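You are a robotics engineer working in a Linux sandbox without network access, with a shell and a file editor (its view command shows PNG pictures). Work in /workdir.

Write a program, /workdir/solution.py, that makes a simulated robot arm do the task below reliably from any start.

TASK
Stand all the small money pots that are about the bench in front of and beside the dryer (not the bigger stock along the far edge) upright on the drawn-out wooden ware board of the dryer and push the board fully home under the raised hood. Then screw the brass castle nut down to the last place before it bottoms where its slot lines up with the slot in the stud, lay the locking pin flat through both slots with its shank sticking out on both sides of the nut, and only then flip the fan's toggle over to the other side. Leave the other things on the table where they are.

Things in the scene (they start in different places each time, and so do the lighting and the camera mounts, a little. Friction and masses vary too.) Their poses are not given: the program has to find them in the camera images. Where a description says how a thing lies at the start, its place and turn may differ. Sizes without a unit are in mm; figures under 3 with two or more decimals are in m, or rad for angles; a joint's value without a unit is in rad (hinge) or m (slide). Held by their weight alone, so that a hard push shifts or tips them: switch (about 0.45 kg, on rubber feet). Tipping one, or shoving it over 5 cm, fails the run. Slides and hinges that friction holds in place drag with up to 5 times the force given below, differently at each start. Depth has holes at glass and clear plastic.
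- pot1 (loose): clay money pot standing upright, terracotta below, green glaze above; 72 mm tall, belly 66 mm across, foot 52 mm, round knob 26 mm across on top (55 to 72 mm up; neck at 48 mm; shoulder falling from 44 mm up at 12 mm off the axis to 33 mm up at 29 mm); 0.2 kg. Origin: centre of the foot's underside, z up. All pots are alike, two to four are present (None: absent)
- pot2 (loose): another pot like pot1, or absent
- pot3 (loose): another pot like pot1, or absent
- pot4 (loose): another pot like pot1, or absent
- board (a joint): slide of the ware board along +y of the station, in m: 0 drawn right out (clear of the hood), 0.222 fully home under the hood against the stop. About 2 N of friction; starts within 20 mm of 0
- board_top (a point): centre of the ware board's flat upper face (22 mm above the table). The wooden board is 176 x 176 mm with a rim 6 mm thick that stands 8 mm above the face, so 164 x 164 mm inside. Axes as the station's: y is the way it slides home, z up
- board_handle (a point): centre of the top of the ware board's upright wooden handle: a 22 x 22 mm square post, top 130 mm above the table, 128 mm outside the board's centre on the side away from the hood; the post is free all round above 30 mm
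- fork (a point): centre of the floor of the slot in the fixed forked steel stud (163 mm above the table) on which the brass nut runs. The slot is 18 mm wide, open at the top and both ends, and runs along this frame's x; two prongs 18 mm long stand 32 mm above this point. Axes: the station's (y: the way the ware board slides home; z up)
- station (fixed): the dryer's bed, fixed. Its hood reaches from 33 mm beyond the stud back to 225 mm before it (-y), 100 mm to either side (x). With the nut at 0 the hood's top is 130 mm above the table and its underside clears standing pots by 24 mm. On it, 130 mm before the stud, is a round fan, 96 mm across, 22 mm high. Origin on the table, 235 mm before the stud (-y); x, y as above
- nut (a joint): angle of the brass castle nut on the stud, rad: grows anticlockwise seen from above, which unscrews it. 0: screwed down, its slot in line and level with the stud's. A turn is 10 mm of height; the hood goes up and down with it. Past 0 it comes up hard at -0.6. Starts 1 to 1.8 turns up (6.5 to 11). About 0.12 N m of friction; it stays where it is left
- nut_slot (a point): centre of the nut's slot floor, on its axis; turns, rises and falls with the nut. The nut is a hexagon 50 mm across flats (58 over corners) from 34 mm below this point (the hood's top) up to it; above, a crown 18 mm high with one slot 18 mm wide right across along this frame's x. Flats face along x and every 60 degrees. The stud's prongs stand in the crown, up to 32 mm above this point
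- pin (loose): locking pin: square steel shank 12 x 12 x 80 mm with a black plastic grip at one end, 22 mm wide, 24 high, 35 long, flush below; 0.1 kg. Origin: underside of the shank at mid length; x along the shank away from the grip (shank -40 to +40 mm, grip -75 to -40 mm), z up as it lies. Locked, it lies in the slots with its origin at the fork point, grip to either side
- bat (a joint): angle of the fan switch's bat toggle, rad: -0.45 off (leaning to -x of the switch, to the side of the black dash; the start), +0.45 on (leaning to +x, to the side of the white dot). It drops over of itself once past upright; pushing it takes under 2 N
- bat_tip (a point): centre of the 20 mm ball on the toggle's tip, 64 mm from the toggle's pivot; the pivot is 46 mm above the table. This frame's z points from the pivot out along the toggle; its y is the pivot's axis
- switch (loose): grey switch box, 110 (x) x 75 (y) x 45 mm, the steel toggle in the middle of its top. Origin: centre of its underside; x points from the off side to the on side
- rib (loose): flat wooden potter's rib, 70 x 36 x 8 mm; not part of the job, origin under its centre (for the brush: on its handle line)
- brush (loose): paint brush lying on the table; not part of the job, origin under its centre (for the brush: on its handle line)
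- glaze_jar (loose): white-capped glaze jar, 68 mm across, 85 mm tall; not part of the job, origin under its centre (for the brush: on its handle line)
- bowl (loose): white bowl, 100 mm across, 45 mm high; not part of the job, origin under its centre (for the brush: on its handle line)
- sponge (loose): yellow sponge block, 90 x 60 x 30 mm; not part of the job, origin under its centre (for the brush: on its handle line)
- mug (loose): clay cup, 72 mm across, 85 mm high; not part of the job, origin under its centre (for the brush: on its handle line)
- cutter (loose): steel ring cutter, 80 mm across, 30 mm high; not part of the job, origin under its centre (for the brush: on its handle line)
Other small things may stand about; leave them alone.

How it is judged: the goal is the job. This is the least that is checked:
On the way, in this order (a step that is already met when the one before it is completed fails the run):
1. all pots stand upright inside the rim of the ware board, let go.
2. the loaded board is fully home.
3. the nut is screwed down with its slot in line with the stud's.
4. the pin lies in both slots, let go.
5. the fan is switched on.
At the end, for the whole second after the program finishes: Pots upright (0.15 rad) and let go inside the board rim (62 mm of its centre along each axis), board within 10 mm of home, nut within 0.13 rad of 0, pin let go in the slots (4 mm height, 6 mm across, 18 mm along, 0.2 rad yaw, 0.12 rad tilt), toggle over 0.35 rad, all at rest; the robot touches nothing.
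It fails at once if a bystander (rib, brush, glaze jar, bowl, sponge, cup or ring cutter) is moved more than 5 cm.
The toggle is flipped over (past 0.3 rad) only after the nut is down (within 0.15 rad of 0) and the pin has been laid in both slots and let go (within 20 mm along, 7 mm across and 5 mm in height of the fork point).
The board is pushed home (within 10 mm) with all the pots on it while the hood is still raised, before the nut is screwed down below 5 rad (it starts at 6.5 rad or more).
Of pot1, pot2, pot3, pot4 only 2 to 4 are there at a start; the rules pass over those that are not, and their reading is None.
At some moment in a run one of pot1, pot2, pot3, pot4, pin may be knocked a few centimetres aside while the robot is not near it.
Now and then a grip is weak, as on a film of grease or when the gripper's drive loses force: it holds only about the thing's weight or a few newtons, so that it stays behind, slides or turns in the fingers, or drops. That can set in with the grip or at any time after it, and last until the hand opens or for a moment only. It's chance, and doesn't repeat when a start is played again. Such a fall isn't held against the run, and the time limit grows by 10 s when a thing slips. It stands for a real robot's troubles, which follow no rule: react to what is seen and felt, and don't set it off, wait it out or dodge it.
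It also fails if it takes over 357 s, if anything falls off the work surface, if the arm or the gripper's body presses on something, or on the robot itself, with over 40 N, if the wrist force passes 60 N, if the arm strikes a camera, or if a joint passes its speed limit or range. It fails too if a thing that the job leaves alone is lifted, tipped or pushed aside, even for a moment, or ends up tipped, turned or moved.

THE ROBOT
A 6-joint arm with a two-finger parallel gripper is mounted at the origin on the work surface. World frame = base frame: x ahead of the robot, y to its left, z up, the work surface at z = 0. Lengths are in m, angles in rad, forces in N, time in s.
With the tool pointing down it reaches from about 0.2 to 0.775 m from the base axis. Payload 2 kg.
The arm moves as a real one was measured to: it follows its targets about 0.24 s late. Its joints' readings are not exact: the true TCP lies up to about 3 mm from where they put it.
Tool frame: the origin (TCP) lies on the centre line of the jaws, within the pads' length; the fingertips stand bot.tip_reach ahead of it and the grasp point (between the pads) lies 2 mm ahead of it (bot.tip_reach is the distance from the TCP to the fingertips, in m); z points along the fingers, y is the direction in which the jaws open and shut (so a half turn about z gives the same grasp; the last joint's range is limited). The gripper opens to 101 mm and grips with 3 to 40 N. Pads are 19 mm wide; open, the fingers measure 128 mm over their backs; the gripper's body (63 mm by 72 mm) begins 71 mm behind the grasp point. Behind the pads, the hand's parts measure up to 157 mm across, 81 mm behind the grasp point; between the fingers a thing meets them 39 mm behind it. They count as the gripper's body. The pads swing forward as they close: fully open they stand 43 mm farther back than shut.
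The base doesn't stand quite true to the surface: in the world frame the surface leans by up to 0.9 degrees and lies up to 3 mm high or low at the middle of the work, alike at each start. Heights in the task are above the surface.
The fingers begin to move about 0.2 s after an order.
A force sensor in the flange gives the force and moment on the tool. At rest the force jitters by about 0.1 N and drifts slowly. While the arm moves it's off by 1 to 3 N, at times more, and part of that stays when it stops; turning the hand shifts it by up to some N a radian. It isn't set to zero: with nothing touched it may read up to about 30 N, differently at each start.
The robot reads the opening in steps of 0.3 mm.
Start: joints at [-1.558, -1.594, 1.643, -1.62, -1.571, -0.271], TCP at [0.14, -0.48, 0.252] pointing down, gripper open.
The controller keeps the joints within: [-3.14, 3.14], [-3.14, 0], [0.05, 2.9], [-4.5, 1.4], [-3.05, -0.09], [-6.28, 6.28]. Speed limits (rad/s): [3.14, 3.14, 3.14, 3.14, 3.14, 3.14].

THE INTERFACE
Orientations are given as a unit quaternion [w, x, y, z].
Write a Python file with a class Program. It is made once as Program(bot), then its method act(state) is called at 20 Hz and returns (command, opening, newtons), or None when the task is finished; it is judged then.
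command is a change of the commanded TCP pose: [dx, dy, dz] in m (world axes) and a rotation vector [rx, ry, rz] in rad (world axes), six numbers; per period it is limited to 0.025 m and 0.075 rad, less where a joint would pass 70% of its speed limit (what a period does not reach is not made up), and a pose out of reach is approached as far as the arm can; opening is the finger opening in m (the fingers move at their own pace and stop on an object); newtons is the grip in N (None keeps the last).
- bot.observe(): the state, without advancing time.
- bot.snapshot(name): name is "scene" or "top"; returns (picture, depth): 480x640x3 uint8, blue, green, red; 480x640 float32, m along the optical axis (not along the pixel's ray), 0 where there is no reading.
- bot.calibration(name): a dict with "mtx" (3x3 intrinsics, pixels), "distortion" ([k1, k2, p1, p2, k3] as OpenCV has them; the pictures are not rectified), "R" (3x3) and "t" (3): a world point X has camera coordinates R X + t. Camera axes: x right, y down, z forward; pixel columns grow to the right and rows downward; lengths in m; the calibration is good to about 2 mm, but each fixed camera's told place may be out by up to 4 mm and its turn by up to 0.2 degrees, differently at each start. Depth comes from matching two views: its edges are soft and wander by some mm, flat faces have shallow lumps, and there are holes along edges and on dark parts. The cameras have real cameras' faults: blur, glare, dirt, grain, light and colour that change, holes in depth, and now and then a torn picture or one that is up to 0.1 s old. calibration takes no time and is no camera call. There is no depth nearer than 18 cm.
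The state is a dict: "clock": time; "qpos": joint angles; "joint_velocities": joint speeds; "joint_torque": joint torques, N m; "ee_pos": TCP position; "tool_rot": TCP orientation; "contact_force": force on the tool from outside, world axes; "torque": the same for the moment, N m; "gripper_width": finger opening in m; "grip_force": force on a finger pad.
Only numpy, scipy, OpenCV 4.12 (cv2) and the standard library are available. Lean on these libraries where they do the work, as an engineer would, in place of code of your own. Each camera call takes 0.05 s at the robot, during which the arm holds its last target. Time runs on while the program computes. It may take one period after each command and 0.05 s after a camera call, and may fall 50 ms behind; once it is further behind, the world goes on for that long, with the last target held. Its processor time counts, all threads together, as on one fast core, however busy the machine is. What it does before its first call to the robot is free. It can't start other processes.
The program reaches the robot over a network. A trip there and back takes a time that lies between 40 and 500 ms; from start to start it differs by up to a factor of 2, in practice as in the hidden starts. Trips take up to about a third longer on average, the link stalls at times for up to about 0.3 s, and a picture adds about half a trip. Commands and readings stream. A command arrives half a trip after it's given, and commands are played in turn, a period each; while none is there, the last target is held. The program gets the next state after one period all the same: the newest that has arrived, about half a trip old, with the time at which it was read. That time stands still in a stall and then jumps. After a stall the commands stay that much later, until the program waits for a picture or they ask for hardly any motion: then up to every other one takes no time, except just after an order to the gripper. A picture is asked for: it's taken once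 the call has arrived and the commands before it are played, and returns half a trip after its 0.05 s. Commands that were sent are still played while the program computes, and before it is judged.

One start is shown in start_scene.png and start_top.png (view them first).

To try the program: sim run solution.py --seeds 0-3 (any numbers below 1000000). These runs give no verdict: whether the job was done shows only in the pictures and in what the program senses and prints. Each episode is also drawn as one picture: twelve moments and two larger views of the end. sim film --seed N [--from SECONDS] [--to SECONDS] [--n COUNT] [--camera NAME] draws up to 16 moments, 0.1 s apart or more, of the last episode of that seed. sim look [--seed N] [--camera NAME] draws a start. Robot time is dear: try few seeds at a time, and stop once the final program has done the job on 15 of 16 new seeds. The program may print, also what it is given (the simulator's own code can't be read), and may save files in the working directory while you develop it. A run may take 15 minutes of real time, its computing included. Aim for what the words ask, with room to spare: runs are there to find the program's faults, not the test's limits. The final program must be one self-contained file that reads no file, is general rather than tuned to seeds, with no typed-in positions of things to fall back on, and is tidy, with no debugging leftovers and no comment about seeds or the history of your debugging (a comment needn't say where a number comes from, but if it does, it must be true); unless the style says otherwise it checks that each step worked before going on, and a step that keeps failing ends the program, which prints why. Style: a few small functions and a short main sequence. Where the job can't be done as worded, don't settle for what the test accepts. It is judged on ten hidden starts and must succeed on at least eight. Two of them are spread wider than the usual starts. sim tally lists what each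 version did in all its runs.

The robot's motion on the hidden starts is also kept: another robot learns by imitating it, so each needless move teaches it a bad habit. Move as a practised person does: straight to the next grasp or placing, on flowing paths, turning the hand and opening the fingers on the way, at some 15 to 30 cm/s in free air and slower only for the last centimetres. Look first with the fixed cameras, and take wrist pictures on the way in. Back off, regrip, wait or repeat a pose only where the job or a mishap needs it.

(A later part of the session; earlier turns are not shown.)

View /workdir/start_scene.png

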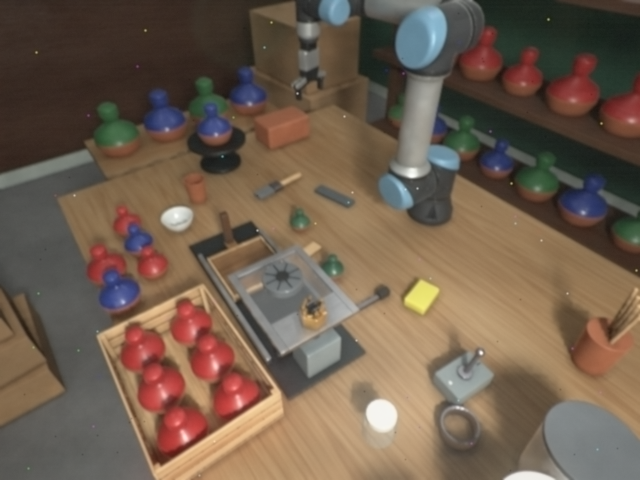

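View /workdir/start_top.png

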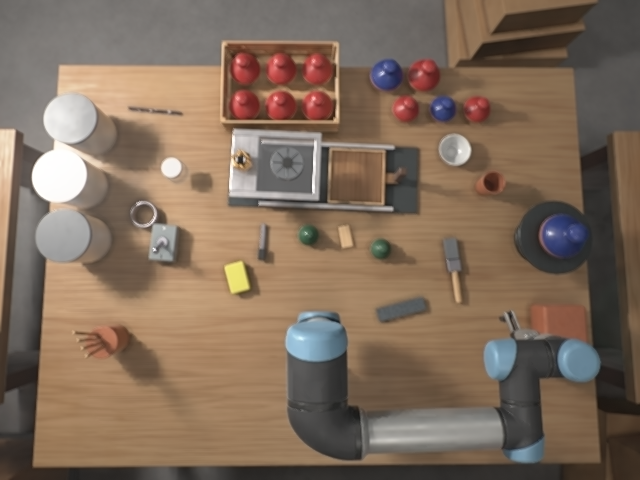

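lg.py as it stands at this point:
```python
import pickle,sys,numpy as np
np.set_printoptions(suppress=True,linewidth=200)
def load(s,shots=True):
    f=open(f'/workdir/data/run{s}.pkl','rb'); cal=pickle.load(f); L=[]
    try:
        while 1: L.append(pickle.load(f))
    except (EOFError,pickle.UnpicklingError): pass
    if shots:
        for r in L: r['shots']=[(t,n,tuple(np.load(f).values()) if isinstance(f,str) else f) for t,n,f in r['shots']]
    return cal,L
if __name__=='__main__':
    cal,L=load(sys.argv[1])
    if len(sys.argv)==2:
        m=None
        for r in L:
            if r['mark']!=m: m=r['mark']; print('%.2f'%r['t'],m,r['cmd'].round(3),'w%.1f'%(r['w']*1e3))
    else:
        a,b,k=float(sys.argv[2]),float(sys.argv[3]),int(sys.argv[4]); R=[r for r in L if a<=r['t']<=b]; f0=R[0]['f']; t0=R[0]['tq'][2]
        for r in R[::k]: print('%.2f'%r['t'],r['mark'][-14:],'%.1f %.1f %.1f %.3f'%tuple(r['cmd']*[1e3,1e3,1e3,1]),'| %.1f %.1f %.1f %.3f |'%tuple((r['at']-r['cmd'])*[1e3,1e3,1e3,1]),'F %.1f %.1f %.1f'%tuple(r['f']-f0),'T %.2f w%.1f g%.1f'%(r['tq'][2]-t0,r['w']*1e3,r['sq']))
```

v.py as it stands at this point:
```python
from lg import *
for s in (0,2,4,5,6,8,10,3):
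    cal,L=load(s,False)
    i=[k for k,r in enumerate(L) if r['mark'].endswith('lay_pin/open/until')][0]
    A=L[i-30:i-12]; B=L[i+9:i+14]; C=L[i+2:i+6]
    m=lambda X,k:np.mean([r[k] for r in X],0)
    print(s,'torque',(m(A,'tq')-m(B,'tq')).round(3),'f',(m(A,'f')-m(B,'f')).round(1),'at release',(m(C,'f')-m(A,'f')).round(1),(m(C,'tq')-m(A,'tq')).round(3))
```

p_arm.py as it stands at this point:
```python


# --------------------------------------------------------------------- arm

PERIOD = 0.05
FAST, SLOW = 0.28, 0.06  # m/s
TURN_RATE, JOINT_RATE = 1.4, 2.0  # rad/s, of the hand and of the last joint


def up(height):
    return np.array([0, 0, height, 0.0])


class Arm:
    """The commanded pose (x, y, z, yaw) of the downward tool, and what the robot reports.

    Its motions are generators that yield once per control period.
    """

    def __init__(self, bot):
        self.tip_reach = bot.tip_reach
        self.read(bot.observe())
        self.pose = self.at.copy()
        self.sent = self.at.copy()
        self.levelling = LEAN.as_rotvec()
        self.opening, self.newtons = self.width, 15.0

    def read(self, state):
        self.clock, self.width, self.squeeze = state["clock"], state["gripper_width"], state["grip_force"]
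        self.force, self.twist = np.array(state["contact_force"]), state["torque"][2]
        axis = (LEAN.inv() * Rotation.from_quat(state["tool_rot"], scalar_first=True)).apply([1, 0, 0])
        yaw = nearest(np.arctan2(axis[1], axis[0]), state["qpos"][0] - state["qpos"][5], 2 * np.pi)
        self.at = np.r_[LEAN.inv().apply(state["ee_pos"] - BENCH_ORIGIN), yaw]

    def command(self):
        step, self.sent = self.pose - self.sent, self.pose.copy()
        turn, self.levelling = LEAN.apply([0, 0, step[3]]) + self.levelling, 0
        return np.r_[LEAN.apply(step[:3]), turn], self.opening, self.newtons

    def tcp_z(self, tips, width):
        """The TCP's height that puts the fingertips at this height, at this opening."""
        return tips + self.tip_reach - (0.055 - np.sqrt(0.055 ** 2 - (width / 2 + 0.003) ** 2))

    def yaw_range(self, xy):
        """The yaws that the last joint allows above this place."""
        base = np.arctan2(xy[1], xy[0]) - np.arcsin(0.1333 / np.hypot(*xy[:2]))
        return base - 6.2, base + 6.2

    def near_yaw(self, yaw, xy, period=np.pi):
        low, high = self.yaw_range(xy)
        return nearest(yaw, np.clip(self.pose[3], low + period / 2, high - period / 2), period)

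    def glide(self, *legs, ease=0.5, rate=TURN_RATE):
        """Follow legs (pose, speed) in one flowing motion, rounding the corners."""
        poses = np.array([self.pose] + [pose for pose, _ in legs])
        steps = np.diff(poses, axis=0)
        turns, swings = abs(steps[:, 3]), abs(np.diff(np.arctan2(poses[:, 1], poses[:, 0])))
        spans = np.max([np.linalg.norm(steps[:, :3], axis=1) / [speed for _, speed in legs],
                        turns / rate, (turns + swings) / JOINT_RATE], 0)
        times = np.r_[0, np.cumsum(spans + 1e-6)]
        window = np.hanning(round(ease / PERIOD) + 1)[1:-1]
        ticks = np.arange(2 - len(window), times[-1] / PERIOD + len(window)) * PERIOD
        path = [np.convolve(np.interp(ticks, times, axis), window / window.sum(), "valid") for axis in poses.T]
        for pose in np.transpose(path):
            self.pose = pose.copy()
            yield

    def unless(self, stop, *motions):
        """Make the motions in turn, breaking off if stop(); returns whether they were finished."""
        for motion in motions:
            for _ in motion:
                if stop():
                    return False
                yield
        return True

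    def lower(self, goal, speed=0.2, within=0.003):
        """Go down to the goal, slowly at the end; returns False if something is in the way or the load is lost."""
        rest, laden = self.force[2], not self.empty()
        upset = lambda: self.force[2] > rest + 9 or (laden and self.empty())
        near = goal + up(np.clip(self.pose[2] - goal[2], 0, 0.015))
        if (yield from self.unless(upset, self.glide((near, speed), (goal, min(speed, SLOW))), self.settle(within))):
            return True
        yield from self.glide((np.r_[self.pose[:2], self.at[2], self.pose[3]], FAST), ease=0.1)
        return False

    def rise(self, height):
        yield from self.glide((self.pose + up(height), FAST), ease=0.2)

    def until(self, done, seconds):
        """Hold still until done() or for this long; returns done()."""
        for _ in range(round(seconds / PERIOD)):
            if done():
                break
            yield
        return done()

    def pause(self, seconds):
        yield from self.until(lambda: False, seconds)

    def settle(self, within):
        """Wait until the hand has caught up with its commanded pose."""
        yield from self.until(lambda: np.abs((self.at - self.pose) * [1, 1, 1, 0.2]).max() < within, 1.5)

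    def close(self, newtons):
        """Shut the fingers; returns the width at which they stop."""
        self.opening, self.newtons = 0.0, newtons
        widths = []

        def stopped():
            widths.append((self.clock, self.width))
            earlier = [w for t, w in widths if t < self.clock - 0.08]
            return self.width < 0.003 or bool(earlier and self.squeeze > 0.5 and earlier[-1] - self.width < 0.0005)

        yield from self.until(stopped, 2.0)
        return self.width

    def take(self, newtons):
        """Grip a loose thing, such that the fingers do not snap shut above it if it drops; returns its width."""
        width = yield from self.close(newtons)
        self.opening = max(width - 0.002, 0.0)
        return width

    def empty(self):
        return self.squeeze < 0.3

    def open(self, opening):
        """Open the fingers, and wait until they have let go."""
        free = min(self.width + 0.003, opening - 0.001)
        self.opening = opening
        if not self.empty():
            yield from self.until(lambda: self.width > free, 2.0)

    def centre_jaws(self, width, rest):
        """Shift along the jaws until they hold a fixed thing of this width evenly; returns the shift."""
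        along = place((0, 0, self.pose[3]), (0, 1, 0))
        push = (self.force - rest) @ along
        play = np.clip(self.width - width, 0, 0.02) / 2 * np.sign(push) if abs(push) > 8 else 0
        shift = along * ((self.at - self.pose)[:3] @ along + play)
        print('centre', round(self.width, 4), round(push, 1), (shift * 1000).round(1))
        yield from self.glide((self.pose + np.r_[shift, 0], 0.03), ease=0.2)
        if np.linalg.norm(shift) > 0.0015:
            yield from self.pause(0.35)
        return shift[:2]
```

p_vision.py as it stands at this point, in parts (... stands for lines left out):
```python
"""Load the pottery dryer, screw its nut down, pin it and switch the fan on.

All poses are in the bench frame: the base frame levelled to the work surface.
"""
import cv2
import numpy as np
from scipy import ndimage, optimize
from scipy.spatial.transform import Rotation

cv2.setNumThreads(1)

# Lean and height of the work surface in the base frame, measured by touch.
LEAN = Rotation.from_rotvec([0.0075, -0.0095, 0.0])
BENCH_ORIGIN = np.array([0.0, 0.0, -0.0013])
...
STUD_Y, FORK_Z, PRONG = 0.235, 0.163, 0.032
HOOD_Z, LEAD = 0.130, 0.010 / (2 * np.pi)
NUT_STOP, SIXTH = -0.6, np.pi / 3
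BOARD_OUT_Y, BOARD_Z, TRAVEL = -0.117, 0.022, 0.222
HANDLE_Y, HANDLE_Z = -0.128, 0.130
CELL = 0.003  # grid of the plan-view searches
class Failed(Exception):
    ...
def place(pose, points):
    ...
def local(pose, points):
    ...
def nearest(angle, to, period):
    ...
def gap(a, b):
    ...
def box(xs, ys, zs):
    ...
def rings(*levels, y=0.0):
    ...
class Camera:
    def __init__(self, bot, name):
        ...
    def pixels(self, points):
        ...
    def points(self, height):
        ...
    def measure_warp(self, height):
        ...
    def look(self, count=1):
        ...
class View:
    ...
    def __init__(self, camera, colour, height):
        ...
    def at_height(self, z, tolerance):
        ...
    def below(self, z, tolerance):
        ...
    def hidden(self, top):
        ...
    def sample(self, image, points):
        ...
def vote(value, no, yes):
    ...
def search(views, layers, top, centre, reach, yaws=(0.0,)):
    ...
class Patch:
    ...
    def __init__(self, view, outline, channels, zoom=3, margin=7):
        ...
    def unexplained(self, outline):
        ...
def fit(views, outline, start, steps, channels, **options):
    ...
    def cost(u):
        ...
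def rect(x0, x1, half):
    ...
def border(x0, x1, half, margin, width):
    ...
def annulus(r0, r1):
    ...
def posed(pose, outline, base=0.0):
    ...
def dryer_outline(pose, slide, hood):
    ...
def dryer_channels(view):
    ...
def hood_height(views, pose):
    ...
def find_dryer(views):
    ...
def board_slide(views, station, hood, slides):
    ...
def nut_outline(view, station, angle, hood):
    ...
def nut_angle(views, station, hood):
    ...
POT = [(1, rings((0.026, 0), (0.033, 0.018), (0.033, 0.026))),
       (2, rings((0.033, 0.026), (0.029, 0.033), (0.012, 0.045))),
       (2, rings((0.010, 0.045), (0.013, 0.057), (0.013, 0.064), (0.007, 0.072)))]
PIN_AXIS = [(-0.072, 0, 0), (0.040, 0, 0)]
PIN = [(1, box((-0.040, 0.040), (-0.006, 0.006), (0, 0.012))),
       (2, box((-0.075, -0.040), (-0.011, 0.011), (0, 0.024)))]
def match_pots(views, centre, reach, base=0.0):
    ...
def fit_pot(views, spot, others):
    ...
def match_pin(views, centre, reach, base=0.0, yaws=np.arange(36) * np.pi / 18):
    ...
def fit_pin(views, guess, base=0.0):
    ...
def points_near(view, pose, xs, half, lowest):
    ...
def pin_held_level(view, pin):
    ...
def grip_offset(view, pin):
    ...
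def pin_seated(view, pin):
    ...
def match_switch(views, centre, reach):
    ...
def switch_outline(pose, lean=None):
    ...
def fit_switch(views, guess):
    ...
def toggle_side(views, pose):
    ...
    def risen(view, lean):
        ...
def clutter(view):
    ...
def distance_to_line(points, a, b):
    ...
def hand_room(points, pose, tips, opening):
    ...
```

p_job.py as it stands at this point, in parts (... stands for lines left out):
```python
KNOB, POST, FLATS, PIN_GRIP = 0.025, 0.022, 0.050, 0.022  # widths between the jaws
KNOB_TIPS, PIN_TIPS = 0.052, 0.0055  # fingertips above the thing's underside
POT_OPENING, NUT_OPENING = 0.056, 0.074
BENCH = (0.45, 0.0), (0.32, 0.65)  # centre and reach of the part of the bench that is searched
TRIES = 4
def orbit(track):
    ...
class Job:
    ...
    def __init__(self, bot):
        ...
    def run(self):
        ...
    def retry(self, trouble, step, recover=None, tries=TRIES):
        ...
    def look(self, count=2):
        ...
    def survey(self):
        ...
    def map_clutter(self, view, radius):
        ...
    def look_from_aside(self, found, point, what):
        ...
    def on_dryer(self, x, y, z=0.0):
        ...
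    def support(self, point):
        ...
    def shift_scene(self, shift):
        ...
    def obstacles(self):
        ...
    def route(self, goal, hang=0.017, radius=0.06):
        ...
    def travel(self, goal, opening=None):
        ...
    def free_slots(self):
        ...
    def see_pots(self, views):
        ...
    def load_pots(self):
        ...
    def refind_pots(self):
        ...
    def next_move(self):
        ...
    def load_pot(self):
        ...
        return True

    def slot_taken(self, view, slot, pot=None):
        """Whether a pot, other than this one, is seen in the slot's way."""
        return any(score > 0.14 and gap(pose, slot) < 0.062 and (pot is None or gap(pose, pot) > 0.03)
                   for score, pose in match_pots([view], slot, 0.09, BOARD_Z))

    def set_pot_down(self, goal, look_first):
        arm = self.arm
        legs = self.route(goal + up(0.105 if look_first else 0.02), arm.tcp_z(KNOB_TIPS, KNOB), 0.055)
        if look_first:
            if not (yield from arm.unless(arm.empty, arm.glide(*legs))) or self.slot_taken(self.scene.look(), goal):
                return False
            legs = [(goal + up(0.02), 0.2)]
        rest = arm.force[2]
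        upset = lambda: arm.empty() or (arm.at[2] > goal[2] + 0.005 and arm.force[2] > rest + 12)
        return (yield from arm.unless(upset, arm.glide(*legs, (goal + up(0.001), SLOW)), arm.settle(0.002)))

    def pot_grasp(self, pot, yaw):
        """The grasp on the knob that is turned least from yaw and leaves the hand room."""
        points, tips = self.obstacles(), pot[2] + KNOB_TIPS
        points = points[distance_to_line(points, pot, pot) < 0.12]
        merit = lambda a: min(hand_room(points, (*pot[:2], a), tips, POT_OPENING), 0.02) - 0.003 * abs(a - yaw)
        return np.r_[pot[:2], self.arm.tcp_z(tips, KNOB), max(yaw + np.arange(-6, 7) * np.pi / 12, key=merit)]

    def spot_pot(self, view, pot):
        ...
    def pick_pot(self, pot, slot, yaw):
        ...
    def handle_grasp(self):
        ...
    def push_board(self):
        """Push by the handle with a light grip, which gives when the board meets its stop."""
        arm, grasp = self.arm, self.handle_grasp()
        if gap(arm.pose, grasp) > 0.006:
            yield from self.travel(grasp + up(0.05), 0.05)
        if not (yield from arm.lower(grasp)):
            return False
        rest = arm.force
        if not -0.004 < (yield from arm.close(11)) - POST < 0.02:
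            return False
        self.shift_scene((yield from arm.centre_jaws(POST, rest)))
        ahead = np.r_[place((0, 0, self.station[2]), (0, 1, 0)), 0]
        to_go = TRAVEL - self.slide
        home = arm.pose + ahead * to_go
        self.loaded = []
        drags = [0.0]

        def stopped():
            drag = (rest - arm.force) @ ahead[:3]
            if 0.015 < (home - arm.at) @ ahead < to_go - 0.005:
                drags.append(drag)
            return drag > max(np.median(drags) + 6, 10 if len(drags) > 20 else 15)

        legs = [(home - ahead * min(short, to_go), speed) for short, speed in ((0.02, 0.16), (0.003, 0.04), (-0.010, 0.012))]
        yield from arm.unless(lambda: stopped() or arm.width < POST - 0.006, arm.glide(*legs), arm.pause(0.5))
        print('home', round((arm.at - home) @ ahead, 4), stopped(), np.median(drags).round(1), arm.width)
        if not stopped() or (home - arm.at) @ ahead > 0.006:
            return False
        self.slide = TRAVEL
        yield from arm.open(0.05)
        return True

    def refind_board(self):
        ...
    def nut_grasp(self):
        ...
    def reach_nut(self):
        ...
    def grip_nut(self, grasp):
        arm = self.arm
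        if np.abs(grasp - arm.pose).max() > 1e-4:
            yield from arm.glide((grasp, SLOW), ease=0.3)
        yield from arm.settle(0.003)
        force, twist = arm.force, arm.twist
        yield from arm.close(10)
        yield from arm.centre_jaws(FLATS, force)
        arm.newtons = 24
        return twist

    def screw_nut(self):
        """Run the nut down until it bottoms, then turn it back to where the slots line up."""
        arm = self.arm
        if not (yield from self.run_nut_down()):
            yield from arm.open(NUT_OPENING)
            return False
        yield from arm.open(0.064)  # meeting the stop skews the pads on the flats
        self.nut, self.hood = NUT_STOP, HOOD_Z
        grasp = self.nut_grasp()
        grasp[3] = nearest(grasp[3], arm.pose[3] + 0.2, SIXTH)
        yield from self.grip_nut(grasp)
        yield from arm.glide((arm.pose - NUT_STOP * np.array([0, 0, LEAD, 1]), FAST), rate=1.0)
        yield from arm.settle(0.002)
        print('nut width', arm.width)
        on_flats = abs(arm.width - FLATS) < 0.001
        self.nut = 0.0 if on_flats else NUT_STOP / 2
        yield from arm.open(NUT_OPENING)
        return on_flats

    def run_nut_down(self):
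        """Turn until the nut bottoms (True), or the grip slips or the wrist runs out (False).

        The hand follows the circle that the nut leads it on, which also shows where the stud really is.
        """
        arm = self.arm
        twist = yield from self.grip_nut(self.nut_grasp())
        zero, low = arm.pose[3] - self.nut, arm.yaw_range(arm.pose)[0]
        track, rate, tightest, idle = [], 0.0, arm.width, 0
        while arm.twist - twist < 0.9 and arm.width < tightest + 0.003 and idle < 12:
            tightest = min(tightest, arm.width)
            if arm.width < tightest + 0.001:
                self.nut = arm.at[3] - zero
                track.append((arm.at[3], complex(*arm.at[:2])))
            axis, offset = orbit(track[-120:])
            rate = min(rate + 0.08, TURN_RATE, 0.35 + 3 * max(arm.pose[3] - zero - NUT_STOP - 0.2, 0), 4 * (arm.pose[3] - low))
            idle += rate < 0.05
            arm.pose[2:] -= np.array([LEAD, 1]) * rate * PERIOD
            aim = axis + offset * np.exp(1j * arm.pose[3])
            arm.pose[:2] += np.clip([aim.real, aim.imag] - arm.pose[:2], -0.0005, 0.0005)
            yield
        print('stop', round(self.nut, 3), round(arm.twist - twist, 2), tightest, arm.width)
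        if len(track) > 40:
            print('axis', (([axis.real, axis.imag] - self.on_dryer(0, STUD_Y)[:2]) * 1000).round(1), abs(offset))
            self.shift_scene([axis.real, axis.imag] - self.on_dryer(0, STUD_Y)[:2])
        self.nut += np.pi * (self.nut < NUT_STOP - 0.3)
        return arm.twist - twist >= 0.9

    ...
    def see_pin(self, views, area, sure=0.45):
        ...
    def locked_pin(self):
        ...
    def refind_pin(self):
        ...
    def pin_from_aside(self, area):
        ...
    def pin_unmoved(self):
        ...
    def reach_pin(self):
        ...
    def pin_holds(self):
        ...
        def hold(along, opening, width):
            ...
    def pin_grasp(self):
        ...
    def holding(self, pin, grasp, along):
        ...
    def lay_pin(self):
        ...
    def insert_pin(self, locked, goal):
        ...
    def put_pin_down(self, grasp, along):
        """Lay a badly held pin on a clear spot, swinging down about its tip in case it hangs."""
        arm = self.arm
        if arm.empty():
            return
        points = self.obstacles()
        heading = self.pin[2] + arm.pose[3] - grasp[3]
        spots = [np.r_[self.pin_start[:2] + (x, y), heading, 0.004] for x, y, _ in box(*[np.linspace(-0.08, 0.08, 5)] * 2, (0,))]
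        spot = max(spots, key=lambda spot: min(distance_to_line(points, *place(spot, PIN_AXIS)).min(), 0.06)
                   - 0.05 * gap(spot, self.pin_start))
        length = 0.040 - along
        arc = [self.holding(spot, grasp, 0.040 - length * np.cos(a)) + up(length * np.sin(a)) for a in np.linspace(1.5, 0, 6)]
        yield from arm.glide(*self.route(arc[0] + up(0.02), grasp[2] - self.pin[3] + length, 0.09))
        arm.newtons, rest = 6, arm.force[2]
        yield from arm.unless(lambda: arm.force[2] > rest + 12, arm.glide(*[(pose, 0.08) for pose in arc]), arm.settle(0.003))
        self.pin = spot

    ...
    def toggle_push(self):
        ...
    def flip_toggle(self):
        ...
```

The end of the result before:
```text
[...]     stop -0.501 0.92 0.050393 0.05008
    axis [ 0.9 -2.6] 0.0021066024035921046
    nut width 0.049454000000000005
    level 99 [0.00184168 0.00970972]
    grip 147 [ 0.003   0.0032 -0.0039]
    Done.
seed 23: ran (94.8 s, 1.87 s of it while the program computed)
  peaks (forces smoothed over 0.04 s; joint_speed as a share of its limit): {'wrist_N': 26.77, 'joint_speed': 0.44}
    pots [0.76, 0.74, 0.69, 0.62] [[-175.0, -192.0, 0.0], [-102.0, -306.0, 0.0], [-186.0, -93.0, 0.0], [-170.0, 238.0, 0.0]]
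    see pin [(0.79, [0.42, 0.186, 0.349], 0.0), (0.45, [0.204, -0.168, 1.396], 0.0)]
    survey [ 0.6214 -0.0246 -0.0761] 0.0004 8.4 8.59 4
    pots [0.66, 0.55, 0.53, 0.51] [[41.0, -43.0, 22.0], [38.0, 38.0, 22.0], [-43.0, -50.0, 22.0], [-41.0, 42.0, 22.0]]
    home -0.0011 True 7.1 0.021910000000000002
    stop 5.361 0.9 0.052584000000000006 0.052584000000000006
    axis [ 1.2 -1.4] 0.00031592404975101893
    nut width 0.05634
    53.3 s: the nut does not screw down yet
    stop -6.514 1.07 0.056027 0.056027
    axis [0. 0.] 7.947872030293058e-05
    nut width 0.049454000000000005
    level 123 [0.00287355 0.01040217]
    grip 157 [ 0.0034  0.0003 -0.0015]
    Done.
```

```bash
cd /workdir; python3 lg.py 20 | awk '$1>16 && $1<24'|cut -c1-110; python3 lg.py 20 19.8 21 3 | cut -d'|' -f2-; python3 lg.py 22 | awk '$1>18 && $1<27'|cut -c1-110;  python3 lg.py 22 21 25 5 | cut -d'|' -f2-; python3 lg.py 23 | awk '$1>40 && $1<80'|cut -c1-110 | head -8
```

```bash
cd /workdir; cat > v.py <<'E'
from lg import *
for s in (23,22,21,20,2,0,4,5,6,8,10):
    cal,L=load(s,False)
    I=[k for k,r in enumerate(L) if r['mark'].endswith('run_nut_down')]; i0=[k for k,r in enumerate(L) if r['mark'].endswith('grip_nut/close/until')][0]
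    t=np.array([L[k]['tq'][2]-L[i0]['tq'][2] for k in I]); 
    print(s,t[::14][:16].round(2),'end',t[-6:].round(2), 'free bias',round(L[I[-1]+16]['tq'][2]-L[i0]['tq'][2],2))
E
python3 v.py
```

```text
18.09 load_pots/load_pot/pick_pot/lower/unless [ 0.533 -0.449  0.147 -1.565] w56.0
19.36 load_pots/load_pot/pick_pot/take/close/until [ 0.533 -0.449  0.067 -1.565] w56.0
20.06 load_pots/load_pot/set_pot_down/unless [ 0.533 -0.449  0.067 -1.565] w25.0
20.70 load_pots/rise/glide [ 0.539 -0.357  0.148 -1.565] w23.5
21.01 load_pots/load_pot/pick_pot/travel [ 0.539 -0.357  0.2   -1.565] w23.2
22.83 load_pots/load_pot/pick_pot/lower/unless [ 0.532 -0.445  0.147 -1.565] w56.0
 0.0 0.0 0.1 -0.000 | F 0.0 0.0 0.0 T 0.00 w32.9 g0.0
 -0.0 -0.0 0.2 -0.000 | F -0.5 0.5 1.8 T 0.00 w25.0 g10.3
 -0.0 -0.1 -4.4 -0.000 | F -0.7 0.5 1.8 T -0.00 w25.0 g10.3
 -0.3 -5.0 -26.0 -0.000 | F -0.1 0.2 0.0 T 0.00 w25.0 g10.1
 -2.0 -28.6 -47.9 -0.000 | F -0.4 0.2 -2.4 T 0.01 w25.0 g10.0
 -4.2 -63.9 -53.5 -0.000 | F -1.2 -0.3 -2.9 T 0.01 w25.0 g10.0
 -4.5 -74.4 -55.3 -0.001 | F -0.6 -0.7 -1.6 T 0.01 w23.2 g0.0
 -2.3 -45.7 -73.8 -0.000 | F -2.7 -1.9 -0.2 T 0.02 w23.2 g0.0
18.78 load_pots/load_pot/pick_pot/take/close/until [ 0.399 -0.261  0.067 -1.628] w56.0
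19.49 load_pots/load_pot/set_pot_down/unless [ 0.399 -0.261  0.067 -1.628] w25.0
24.27 load_pots/open/until [ 0.399 -0.261  0.068 -1.628] w25.0
24.61 load_pots/rise/glide [ 0.399 -0.261  0.071 -1.628] w29.1
25.22 load_pots/load_pot/pick_pot/travel [ 0.399 -0.261  0.2   -1.628] w56.0
26.72 load_pots/load_pot/pick_pot/lower/unless [ 0.397 -0.263  0.147 -1.628] w56.0
 -3.3 -1.9 -0.7 0.000 | F 0.0 0.0 0.0 T 0.00 w24.7 g9.8
 -0.5 -0.2 29.2 0.000 | F 0.0 0.1 1.2 T 0.01 w24.7 g9.8
 0.1 -0.1 60.5 -0.000 | F -0.1 0.4 2.4 T 0.03 w24.7 g9.8
 0.3 -0.2 43.1 -0.000 | F -0.5 -1.4 0.8 T 0.02 w24.7 g9.8
 0.0 -0.0 17.0 -0.000 | F -0.5 0.7 0.4 T 0.03 w24.7 g9.8
 0.1 -1.1 -4.8 -0.001 | F -11.6 -0.2 27.2 T -0.01 w25.0 g11.2
 11.7 6.2 -48.7 -0.000 | F -0.5 0.7 -0.4 T 0.03 w25.0 g8.9
 61.0 32.1 -14.0 0.000 | F 0.8 0.4 1.5 T 0.02 w25.0 g9.0
 86.1 44.7 16.1 0.000 | F 0.4 1.3 0.8 T 0.02 w25.0 g9.0
 64.9 32.8 36.9 0.000 | F 2.1 -0.2 1.0 T 0.02 w25.0 g8.9
 19.3 8.9 36.9 -0.000 | F -2.1 0.2 1.2 T 0.04 w25.0 g8.9
 2.6 1.2 14.5 -0.000 | F 0.1 0.5 0.6 T 0.02 w25.0 g8.9
 0.6 0.0 3.2 -0.000 | F -5.5 7.3 26.4 T 0.02 w25.0 g10.8
 0.5 -0.4 1.6 0.000 | F -5.2 6.5 26.8 T 0.01 w25.4 g10.8
 0.3 -0.2 -2.7 0.000 | F -0.8 0.9 2.8 T 0.03 w29.1 g0.0
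 -0.1 0.1 -69.0 -0.000 | F -0.2 0.3 3.0 T 0.02 w56.0 g0.0
40.02 reach_nut/travel [ 0.62  -0.042  0.121 -1.647] w44.8
44.52 reach_nut/lower/unless [0.639 0.21  0.222 3.608] w73.9
45.82 retry/screw_nut/run_nut_down/grip_nut/close/until [0.639 0.21  0.172 3.608] w73.9
46.47 retry/screw_nut/run_nut_down/grip_nut/centre_jaws/glide [0.639 0.209 0.172 3.608] w53.2
46.62 retry/screw_nut/run_nut_down [0.64  0.209 0.172 3.604] w53.2
49.61 retry/screw_nut/open/until [ 0.641  0.208  0.166 -0.014] w52.6
50.02 retry/screw_nut/grip_nut/glide [ 0.641  0.208  0.166 -0.019] w58.5
50.37 retry/screw_nut/grip_nut/settle/until [ 0.64   0.208  0.157 -0.153] w63.9
```

```text
23 [0.05 0.07 0.04 0.33 0.8  0.97 0.99 1.   0.96 0.89 0.8  0.71 0.6  0.47 0.35 0.24] end [0.95 0.95 0.95 0.96 1.19 1.61] free bias 0.85
22 [-0.15  0.14  0.33  0.49  0.47  0.26  0.05  0.06  0.22  0.45  0.49  0.4 ] end [0.39 0.38 0.36 0.37 0.35 0.36] free bias 0.22
21 [-0.11  0.1  -0.01 -0.2  -0.31 -0.24 -0.05  0.09  0.08 -0.1  -0.29 -0.3  -0.27] end [-0.28 -0.28 -0.28 -0.27 -0.27  0.03] free bias -0.37
20 [0.02 0.1  0.16 0.35 0.53 0.55 0.37 0.17 0.12 0.25 0.34] end [0.36 0.35 0.37 0.36 0.37 0.36] free bias 0.3
2 [0.02 0.11 0.12 0.11 0.15 0.19 0.18 0.15 0.12 0.08] end [0.09 0.09 0.09 0.09 0.09 0.42] free bias -0.01
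0 [-0.13  0.11  0.13  0.13  0.1   0.1   0.1   0.12  0.14  0.14  0.12  0.09] end [0.44 0.49 0.53 0.56 0.65 0.72] free bias -0.02
4 [ 0.05  0.11  0.09  0.03 -0.    0.04  0.1   0.14  0.12  0.06  0.   -0.  ] end [-0.   -0.01 -0.01 -0.   -0.01  0.89] free bias -0.11
5 [ 0.06  0.07 -0.21 -0.31 -0.02  0.38  0.55  0.32 -0.06 -0.31 -0.17  0.21  0.51  0.51] end [0.5  0.5  0.51 0.49 0.51 0.8 ] free bias 0.37
6 [ 0.07  0.15  0.19  0.07 -0.17 -0.32 -0.24 -0.02  0.17  0.14 -0.06 -0.19] end [-0.2  -0.2  -0.21 -0.21 -0.2  -0.22] free bias -0.36
8 [ 0.07  0.11  0.1   0.02 -0.05 -0.03  0.05  0.12  0.11  0.05 -0.02] end [-0.03 -0.04 -0.05 -0.03 -0.04  0.45] free bias -0.17
10 [ 0.08  0.12  0.03 -0.33 -0.64 -0.61 -0.32  0.02  0.1  -0.06 -0.15] end [-0.14 -0.14 -0.15 -0.15 -0.16  0.86] free bias -0.31
```

```bash
cd /workdir; python3 - <<'E'
s=open('p_arm.py').read()
def rep(a,b):
    global s
    assert a in s,a
    s=s.replace(a,b)
def between(a,b,new):
    global s
    i=s.index(a); j=s.index(b,i); s=s[:i]+new+s[j:]
rep("        self.read(bot.observe())\n","        self.recent = deque(maxlen=6)\n        self.read(bot.observe())\n")
rep('''        self.force, self.twist = np.array(state["contact_force"]), state["torque"][2]
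''','''        self.force = np.array(state["contact_force"])
        # The sensor's zero wanders as the hand turns, so contacts are told by sudden rises.
        self.recent.append(np.array([self.force[2], state["torque"][2]]))
        self.bump, self.jam = self.recent[-1] - self.recent[0]
''')
rep('''        rest, laden = self.force[2], not self.empty()
        upset = lambda: self.force[2] > rest + 9 or (laden and self.empty())''','''        laden = not self.empty()
        upset = lambda: self.bump > 9 or (laden and self.empty())''')
open('p_arm.py','w').write(s)
s=open('p_vision.py').read()
rep("import cv2\n","from collections import deque\n\nimport cv2\n")
open('p_vision.py','w').write(s)
s=open('p_job.py').read()
between("        rest = arm.force[2]\n        upset","    def pot_grasp",'''        motions = arm.glide(*legs, (goal + up(0.001), SLOW)), arm.settle(0.002)
        yield from arm.unless(lambda: arm.empty() or arm.bump > 10, *motions)
        return not arm.empty() and arm.at[2] < goal[2] + 0.011 and gap(arm.at, goal) < 0.005

''')
rep('''    def set_pot_down(self, goal, look_first):
''','''    def set_pot_down(self, goal, look_first):
        """Carry the pot to the goal; returns whether it stands there, still in the hand."""
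''')
rep("force, twist = arm.force, arm.twist","rest = arm.force")
rep("centre_jaws(FLATS, force)","centre_jaws(FLATS, rest)")
rep("        return twist\n","")
rep("twist = yield from self.grip_nut","yield from self.grip_nut")
rep('''        zero, low = arm.pose[3] - self.nut, arm.yaw_range(arm.pose)[0]
''','''        start, low = arm.pose[3], arm.yaw_range(arm.pose)[0]
        zero = start - self.nut
        bottomed = lambda: arm.jam > (0.5 if start - arm.at[3] > 0.35 else 0.9)  # setting off also takes torque
''')
rep("while arm.twist - twist < 0.9 and","while not bottomed() and")
rep("round(arm.twist - twist, 2)","round(arm.jam, 2)")
rep("return arm.twist - twist >= 0.9","return bottomed()")
rep("arm.newtons, rest = 6, arm.force[2]","arm.newtons = 6")
rep("arm.force[2] > rest + 12","arm.bump > 12")
open('p_job.py','w').write(s)
E
cat > v.py <<'E'
from lg import *
for s in (23,22,21,20,2,0,4,5,6,8,10,3,9):
    cal,L=load(s,False); T=np.array([r['tq'][2] for r in L]); F=np.array([r['f'][2] for r in L]); M=[r['mark'] for r in L]
    I=[k for k in range(5,len(L)-9) if all(M[k+j].endswith('run_nut_down') for j in (0,8))]
    J=[k for k in range(5,len(L)) if any(x in M[k] for x in ('lower/unless','set_pot_down','load_pot/unless'))]
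    b=sorted([(round(F[k]-F[k-5],1),round(L[k]['t'],1)) for k in J])[-1]
    print(s,'max jam while running %.2f'%max(T[k]-T[k-5] for k in I),'max bump',b)
E
python3 v.py; cat p_vision.py p_arm.py p_job.py p_prog.py | wc
```

```text
23 max jam while running 0.24 max bump (np.float64(27.0), 15.9)
22 max jam while running 0.26 max bump (np.float64(27.6), 22.3)
21 max jam while running 0.20 max bump (np.float64(6.0), 60.1)
20 max jam while running 0.09 max bump (np.float64(3.6), 12.7)
2 max jam while running 0.09 max bump (np.float64(3.6), 27.0)
0 max jam while running 0.57 max bump (np.float64(5.1), 11.7)
4 max jam while running 0.08 max bump (np.float64(5.9), 6.0)
5 max jam while running 0.17 max bump (np.float64(4.4), 6.2)
6 max jam while running 0.10 max bump (np.float64(4.2), 12.1)
8 max jam while running 0.06 max bump (np.float64(4.5), 5.5)
10 max jam while running 0.15 max bump (np.float64(6.5), 5.4)
3 max jam while running 0.08 max bump (np.float64(4.0), 13.8)
9 max jam while running 0.25 max bump (np.float64(4.8), 12.1)
   1151    6984   57051
```

```bash
cd /workdir; python3 lg.py 23 14.6 16.6 3 | cut -c1-8,20-; python3 lg.py 0 27.5 36.4 1 | awk '$1>34.3 && NR%3==0'| cut -c1-8,20-; cat > v.py <<'E'
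from lg import *
for s in (23,22,21,20,2,'i7','i11',0,4,5,6,8,10):
    cal,L=load(s,False)
    I=[k for k in range(1,len(L)) if L[k]['mark'].endswith('load_pot/open/until') and not L[k-1]['mark'].endswith('open/until')]
    print(s,[round(float(L[k+2]['f'][2]-L[k+12]['f'][2]),1) for k in I])
E
python3 v.py
```

```text
14.63 ots 649.4 -183.8 180.5 -1.647 | -1.8 -0.3 12.3 0.000 | F 0.0 0.0 0.0 T 0.00 w25.0 g12.1
14.79 ots 649.4 -183.8 153.8 -1.647 | -0.5 -0.1 38.5 0.000 | F 0.6 -0.1 0.1 T -0.01 w25.0 g12.1
14.92 ots 649.4 -183.8 125.3 -1.647 | -0.1 -0.1 61.4 -0.000 | F 0.4 0.1 1.6 T 0.00 w25.0 g12.1
15.08 ots 649.4 -183.8 105.8 -1.647 | 0.2 -0.1 61.0 -0.000 | F 0.8 0.1 1.6 T -0.01 w25.0 g12.1
15.23 ots 649.4 -183.8 95.7 -1.647 | 0.3 -0.2 45.9 -0.000 | F 0.6 -0.1 0.6 T -0.00 w25.0 g12.1
15.38 ots 649.4 -183.8 90.6 -1.647 | 0.1 -0.1 28.4 -0.000 | F -0.6 -0.1 0.4 T -0.02 w25.0 g12.1
15.53 ots 649.4 -183.8 89.8 -1.647 | -0.0 0.0 14.8 -0.000 | F 0.6 0.5 0.6 T -0.00 w25.0 g12.1
15.68 ots 649.4 -183.8 89.8 -1.647 | -0.2 0.1 5.4 -0.000 | F -0.3 0.3 -0.3 T -0.00 w25.0 g12.1
15.83 ots 649.4 -183.8 89.8 -1.647 | 0.3 -0.1 3.3 0.000 | F -8.5 3.6 24.8 T -0.01 w25.0 g10.8
15.98 ots 649.4 -183.8 89.8 -1.647 | 0.3 -0.2 2.5 0.000 | F -8.2 3.1 24.8 T -0.03 w25.0 g10.9
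16.13 ots 649.4 -183.8 89.8 -1.647 | 0.4 -0.3 2.2 -0.000 | F -8.3 3.1 26.3 T -0.02 w25.0 g11.1
16.28 ots 649.4 -183.8 89.8 -1.647 | 0.4 -0.3 2.2 0.000 | F -8.7 3.2 27.1 T -0.01 w25.0 g11.1
16.43 ots 649.4 -183.8 89.8 -1.647 | 0.4 -0.3 2.2 0.000 | F -8.5 3.1 27.1 T -0.03 w25.4 g11.1
16.58 ots 649.4 -183.8 89.8 -1.647 | 0.4 -0.3 2.2 0.000 | F -8.9 3.2 27.0 T -0.02 w25.4 g11.1
34.36 t/n 575.0 201.3 159.7 -3.770 | 0.4 0.9 2.0 0.832 | F -1.8 -5.8 8.0 T 0.13 w54.1 g24.0
34.50 t/n 574.8 201.2 159.4 -3.980 | 0.5 0.8 2.0 0.844 | F -2.2 -6.5 8.3 T 0.13 w54.1 g24.0
34.66 t/n 574.6 201.1 159.0 -4.190 | 0.7 0.8 2.0 0.832 | F -3.7 -7.0 8.3 T 0.13 w54.1 g24.0
34.80 t/n 574.4 201.0 158.7 -4.400 | 0.8 0.6 2.0 0.844 | F -3.6 -7.6 7.5 T 0.12 w54.1 g23.9
34.96 t/n 574.2 201.0 158.4 -4.610 | 0.9 0.5 2.0 0.832 | F -4.4 -9.8 7.7 T 0.12 w54.1 g23.9
35.11 t/n 574.0 201.0 158.1 -4.809 | 1.0 0.4 2.0 0.821 | F -3.8 -10.1 7.7 T 0.11 w54.1 g23.9
35.25 t/n 573.9 201.1 157.8 -4.939 | 0.9 0.2 1.9 0.753 | F -6.4 -10.8 8.8 T 0.11 w54.1 g23.9
35.40 t/n 573.8 201.1 157.7 -5.018 | 0.8 0.1 1.7 0.622 | F -7.1 -10.1 7.0 T 0.10 w54.1 g23.9
35.56 t/n 573.7 201.1 157.6 -5.072 | 0.7 0.1 1.4 0.457 | F -7.3 -10.8 7.7 T 0.10 w54.1 g23.9
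35.71 t/n 573.7 201.1 157.5 -5.125 | 0.6 0.1 1.2 0.332 | F -9.4 -9.1 6.9 T 0.09 w54.1 g23.9
35.86 t/n 573.6 201.2 157.5 -5.177 | 0.5 0.1 1.1 0.257 | F -10.1 -8.2 6.9 T 0.08 w54.1 g23.9
36.01 t/n 573.6 201.2 157.4 -5.230 | 0.3 -0.2 1.1 0.224 | F -16.5 -14.6 14.8 T 0.46 w53.5 g18.4
36.15 t/n 573.5 201.2 157.3 -5.282 | 0.0 -0.7 1.2 0.216 | F -19.5 -15.8 13.3 T 0.51 w52.0 g18.8
36.31 t/n 573.5 201.2 157.2 -5.335 | 0.3 -0.3 1.2 0.210 | F -16.1 -12.2 11.1 T 0.48 w50.7 g18.8
23 [-1.8, 24.7, -1.6, 22.4]
22 [-1.6, -1.6, -2.3, -1.9]
21 [-1.6, -2.2, -1.6]
20 [-2.0, -2.0, -1.9]
2 [-2.2, -2.7, -2.2, -2.7]
i7 [-2.1, 24.0, 24.4, -1.9]
i11 [-1.7, -2.2, -1.7, -1.5]
0 [-2.6, -1.5]
4 [-2.9, -2.2, -2.8]
5 [-3.2, -1.7, -2.8]
6 [-1.9, -2.2, -1.4]
8 [-1.3, -2.2, -2.8, -1.9]
10 [-2.5, -2.0, -2.0, -2.8]
```

```bash
cd /workdir; cat > v.py <<'E'
from lg import *
for s in (23,22,'i7'):
    cal,L=load(s,False)
    I=[k for k in range(1,len(L)) if L[k]['mark'].endswith('pick_pot/take/close/until') and not L[k-1]['mark'].endswith('close/until')]
    for k in I:
        print(s,L[k]['cmd'].round(2),'sq',[round(r['sq'],1) for r in L[k+10:k+60:3]]); print('     w',[round(r['w']*1000,1) for r in L[k+9:k+16]],'F',[(r['f']-L[k+4]['f']).round().astype(int).tolist() for r in L[k+11:k+24:3]], 'tq',[(r['tq']-L[k+4]['tq']).round(2)[:2].tolist() for r in L[k+30:k+31]])
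E
python3 v.py
```

```text
23 [ 0.42 -0.32  0.07 -1.65] sq [0.0, 8.6, 8.5, 8.4, 8.4, 8.4, 8.5, 8.5, 8.5, 8.5, 8.5, 8.5, 8.5, 8.5, 8.5, 8.5, 8.5]
     w [40.4, 34.1, 27.9, 25.4, 25.4, 25.4, 25.4] F [[0, 0, 0], [0, 1, 3], [0, 0, 2], [0, 0, -2], [0, -2, -3]] tq [[-0.06, 0.11]]
23 [ 0.42 -0.22  0.07 -1.65] sq [0.0, 8.4, 8.4, 8.4, 8.5, 8.5, 8.5, 8.5, 8.5, 8.5, 8.5, 12.1, 12.1, 12.1, 12.1, 12.1, 12.1]
     w [41.6, 35.1, 28.8, 25.4, 25.4, 25.4, 25.4] F [[0, 0, 0], [-2, 1, 4], [-2, 1, 4], [-2, 1, 4], [0, 0, -3]] tq [[-0.01, 0.21]]
23 [ 0.49 -0.44  0.07 -1.65] sq [0.0, 10.8, 10.8, 10.7, 10.4, 10.4, 10.4, 10.4, 10.4, 10.4, 10.4, 10.4, 10.4, 10.4, 10.4, 10.4, 10.4]
     w [41.6, 34.1, 28.8, 25.0, 25.0, 25.0, 25.0] F [[2, 0, 2], [0, 0, 3], [0, 0, 3], [0, -1, -2], [0, -1, -4]] tq [[-0.09, 0.06]]
23 [ 0.46  0.11  0.07 -0.34] sq [0.0, 9.0, 9.0, 8.9, 8.6, 8.5, 11.1, 11.1, 11.2, 11.2, 11.2, 11.2, 11.2, 11.2, 11.2, 11.1, 11.2]
     w [41.6, 36.3, 28.8, 25.4, 25.4, 25.4, 25.4] F [[-1, -4, 2], [-2, -1, 5], [-2, -1, 5], [0, -1, -3], [-1, 0, -4]] tq [[0.01, 0.03]]
22 [ 0.48 -0.46  0.07 -1.63] sq [0.0, 0.1, 9.0, 9.0, 8.8, 8.8, 8.7, 8.7, 8.7, 8.7, 8.7, 8.7, 8.7, 8.7, 8.7, 8.7, 8.7]
     w [55.7, 48.8, 42.6, 36.3, 29.7, 25.4, 25.4] F [[0, 0, 0], [-1, 1, 5], [0, 1, 4], [0, 1, 4], [1, -1, 1]] tq [[-0.07, 0.08]]
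22 [ 0.41 -0.14  0.07 -1.63] sq [0.8, 10.4, 10.4, 10.0, 9.8, 9.8, 9.8, 9.8, 9.8, 9.8, 9.8, 9.8, 9.8, 9.8, 9.8, 9.8, 9.8]
     w [38.2, 31.9, 26.6, 25.0, 25.0, 25.0, 25.0] F [[2, 0, 2], [-1, 2, 6], [-1, 1, 6], [0, 0, -2], [-1, 0, -3]] tq [[0.05, 0.11]]
22 [ 0.4  -0.26  0.07 -1.63] sq [0.0, 10.7, 10.8, 10.7, 10.2, 10.2, 8.2, 9.8, 9.8, 9.8, 9.8, 9.8, 9.8, 9.8, 9.8, 9.8, 9.8]
     w [41.6, 35.1, 27.9, 25.0, 25.0, 25.0, 25.0] F [[0, 0, 1], [0, 1, 5], [0, 1, 5], [0, 0, -1], [0, 1, -3]] tq [[-0.07, 0.13]]
22 [ 0.4  -0.26  0.07 -1.63] sq [0.0, 9.9, 9.9, 9.5, 9.3, 9.3, 9.3, 9.3, 9.3, 9.3, 9.3, 9.3, 9.3, 9.3, 9.3, 9.3, 9.3]
     w [37.2, 31.9, 25.0, 25.0, 25.0, 25.0, 25.0] F [[-3, 2, 11], [0, 1, 5], [0, 1, 6], [0, 0, -3], [0, 0, -4]] tq [[-0.04, 0.12]]
22 [ 0.44  0.11  0.07 -1.63] sq [1.0, 9.7, 9.7, 9.0, 9.0, 9.0, 9.0, 9.0, 9.0, 9.0, 9.0, 9.0, 9.0, 9.0, 9.0, 9.0, 9.0]
     w [38.2, 31.9, 25.7, 25.4, 25.4, 25.4, 25.4] F [[2, 0, 2], [-1, 0, 6], [-1, 0, 6], [0, 0, -4], [0, 0, -4]] tq [[0.05, 0.03]]
i7 [ 0.47 -0.43  0.07 -1.62] sq [0.0, 11.0, 11.0, 10.9, 10.7, 10.7, 10.7, 10.7, 10.7, 10.7, 10.7, 10.7, 10.7, 10.7, 10.7, 10.7, 10.7]
     w [43.5, 38.2, 31.0, 25.0, 25.0, 25.0, 25.0] F [[0, 1, 0], [0, 1, 2], [0, 1, 2], [0, 0, 0], [-1, 0, -2]] tq [[-0.09, 0.06]]
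i7 [ 0.41 -0.14  0.07 -1.62] sq [0.0, 8.6, 8.6, 8.6, 8.3, 8.3, 8.3, 8.3, 8.3, 8.3, 8.3, 8.3, 8.3, 8.3, 8.3, 8.3, 8.3]
     w [45.7, 40.4, 32.9, 28.8, 25.4, 25.4, 25.4] F [[1, 0, 0], [-1, 1, 5], [-1, 1, 6], [-1, 1, 5], [0, 0, -2]] tq [[0.03, 0.15]]
i7 [ 0.44 -0.23  0.07 -1.62] sq [0.0, 9.6, 9.6, 9.6, 9.3, 9.3, 9.3, 9.3, 10.3, 10.0, 10.1, 10.0, 10.0, 10.1, 10.1, 10.0, 10.0]
     w [42.6, 36.3, 29.7, 25.7, 25.4, 25.4, 25.4] F [[0, -1, 0], [0, 0, 3], [0, 0, 4], [0, -1, 0], [0, -1, -3]] tq [[-0.06, 0.1]]
i7 [ 0.41  0.08  0.07 -1.62] sq [0.0, 8.5, 8.5, 8.5, 8.4, 8.4, 8.4, 8.4, 8.4, 8.4, 8.4, 8.4, 8.4, 8.4, 8.4, 8.4, 8.4]
     w [43.5, 37.2, 31.9, 25.7, 25.4, 25.4, 25.4] F [[0, 0, 0], [-1, 0, 5], [-1, 0, 6], [1, 0, 0], [0, 0, -4]] tq [[0.07, 0.05]]
```

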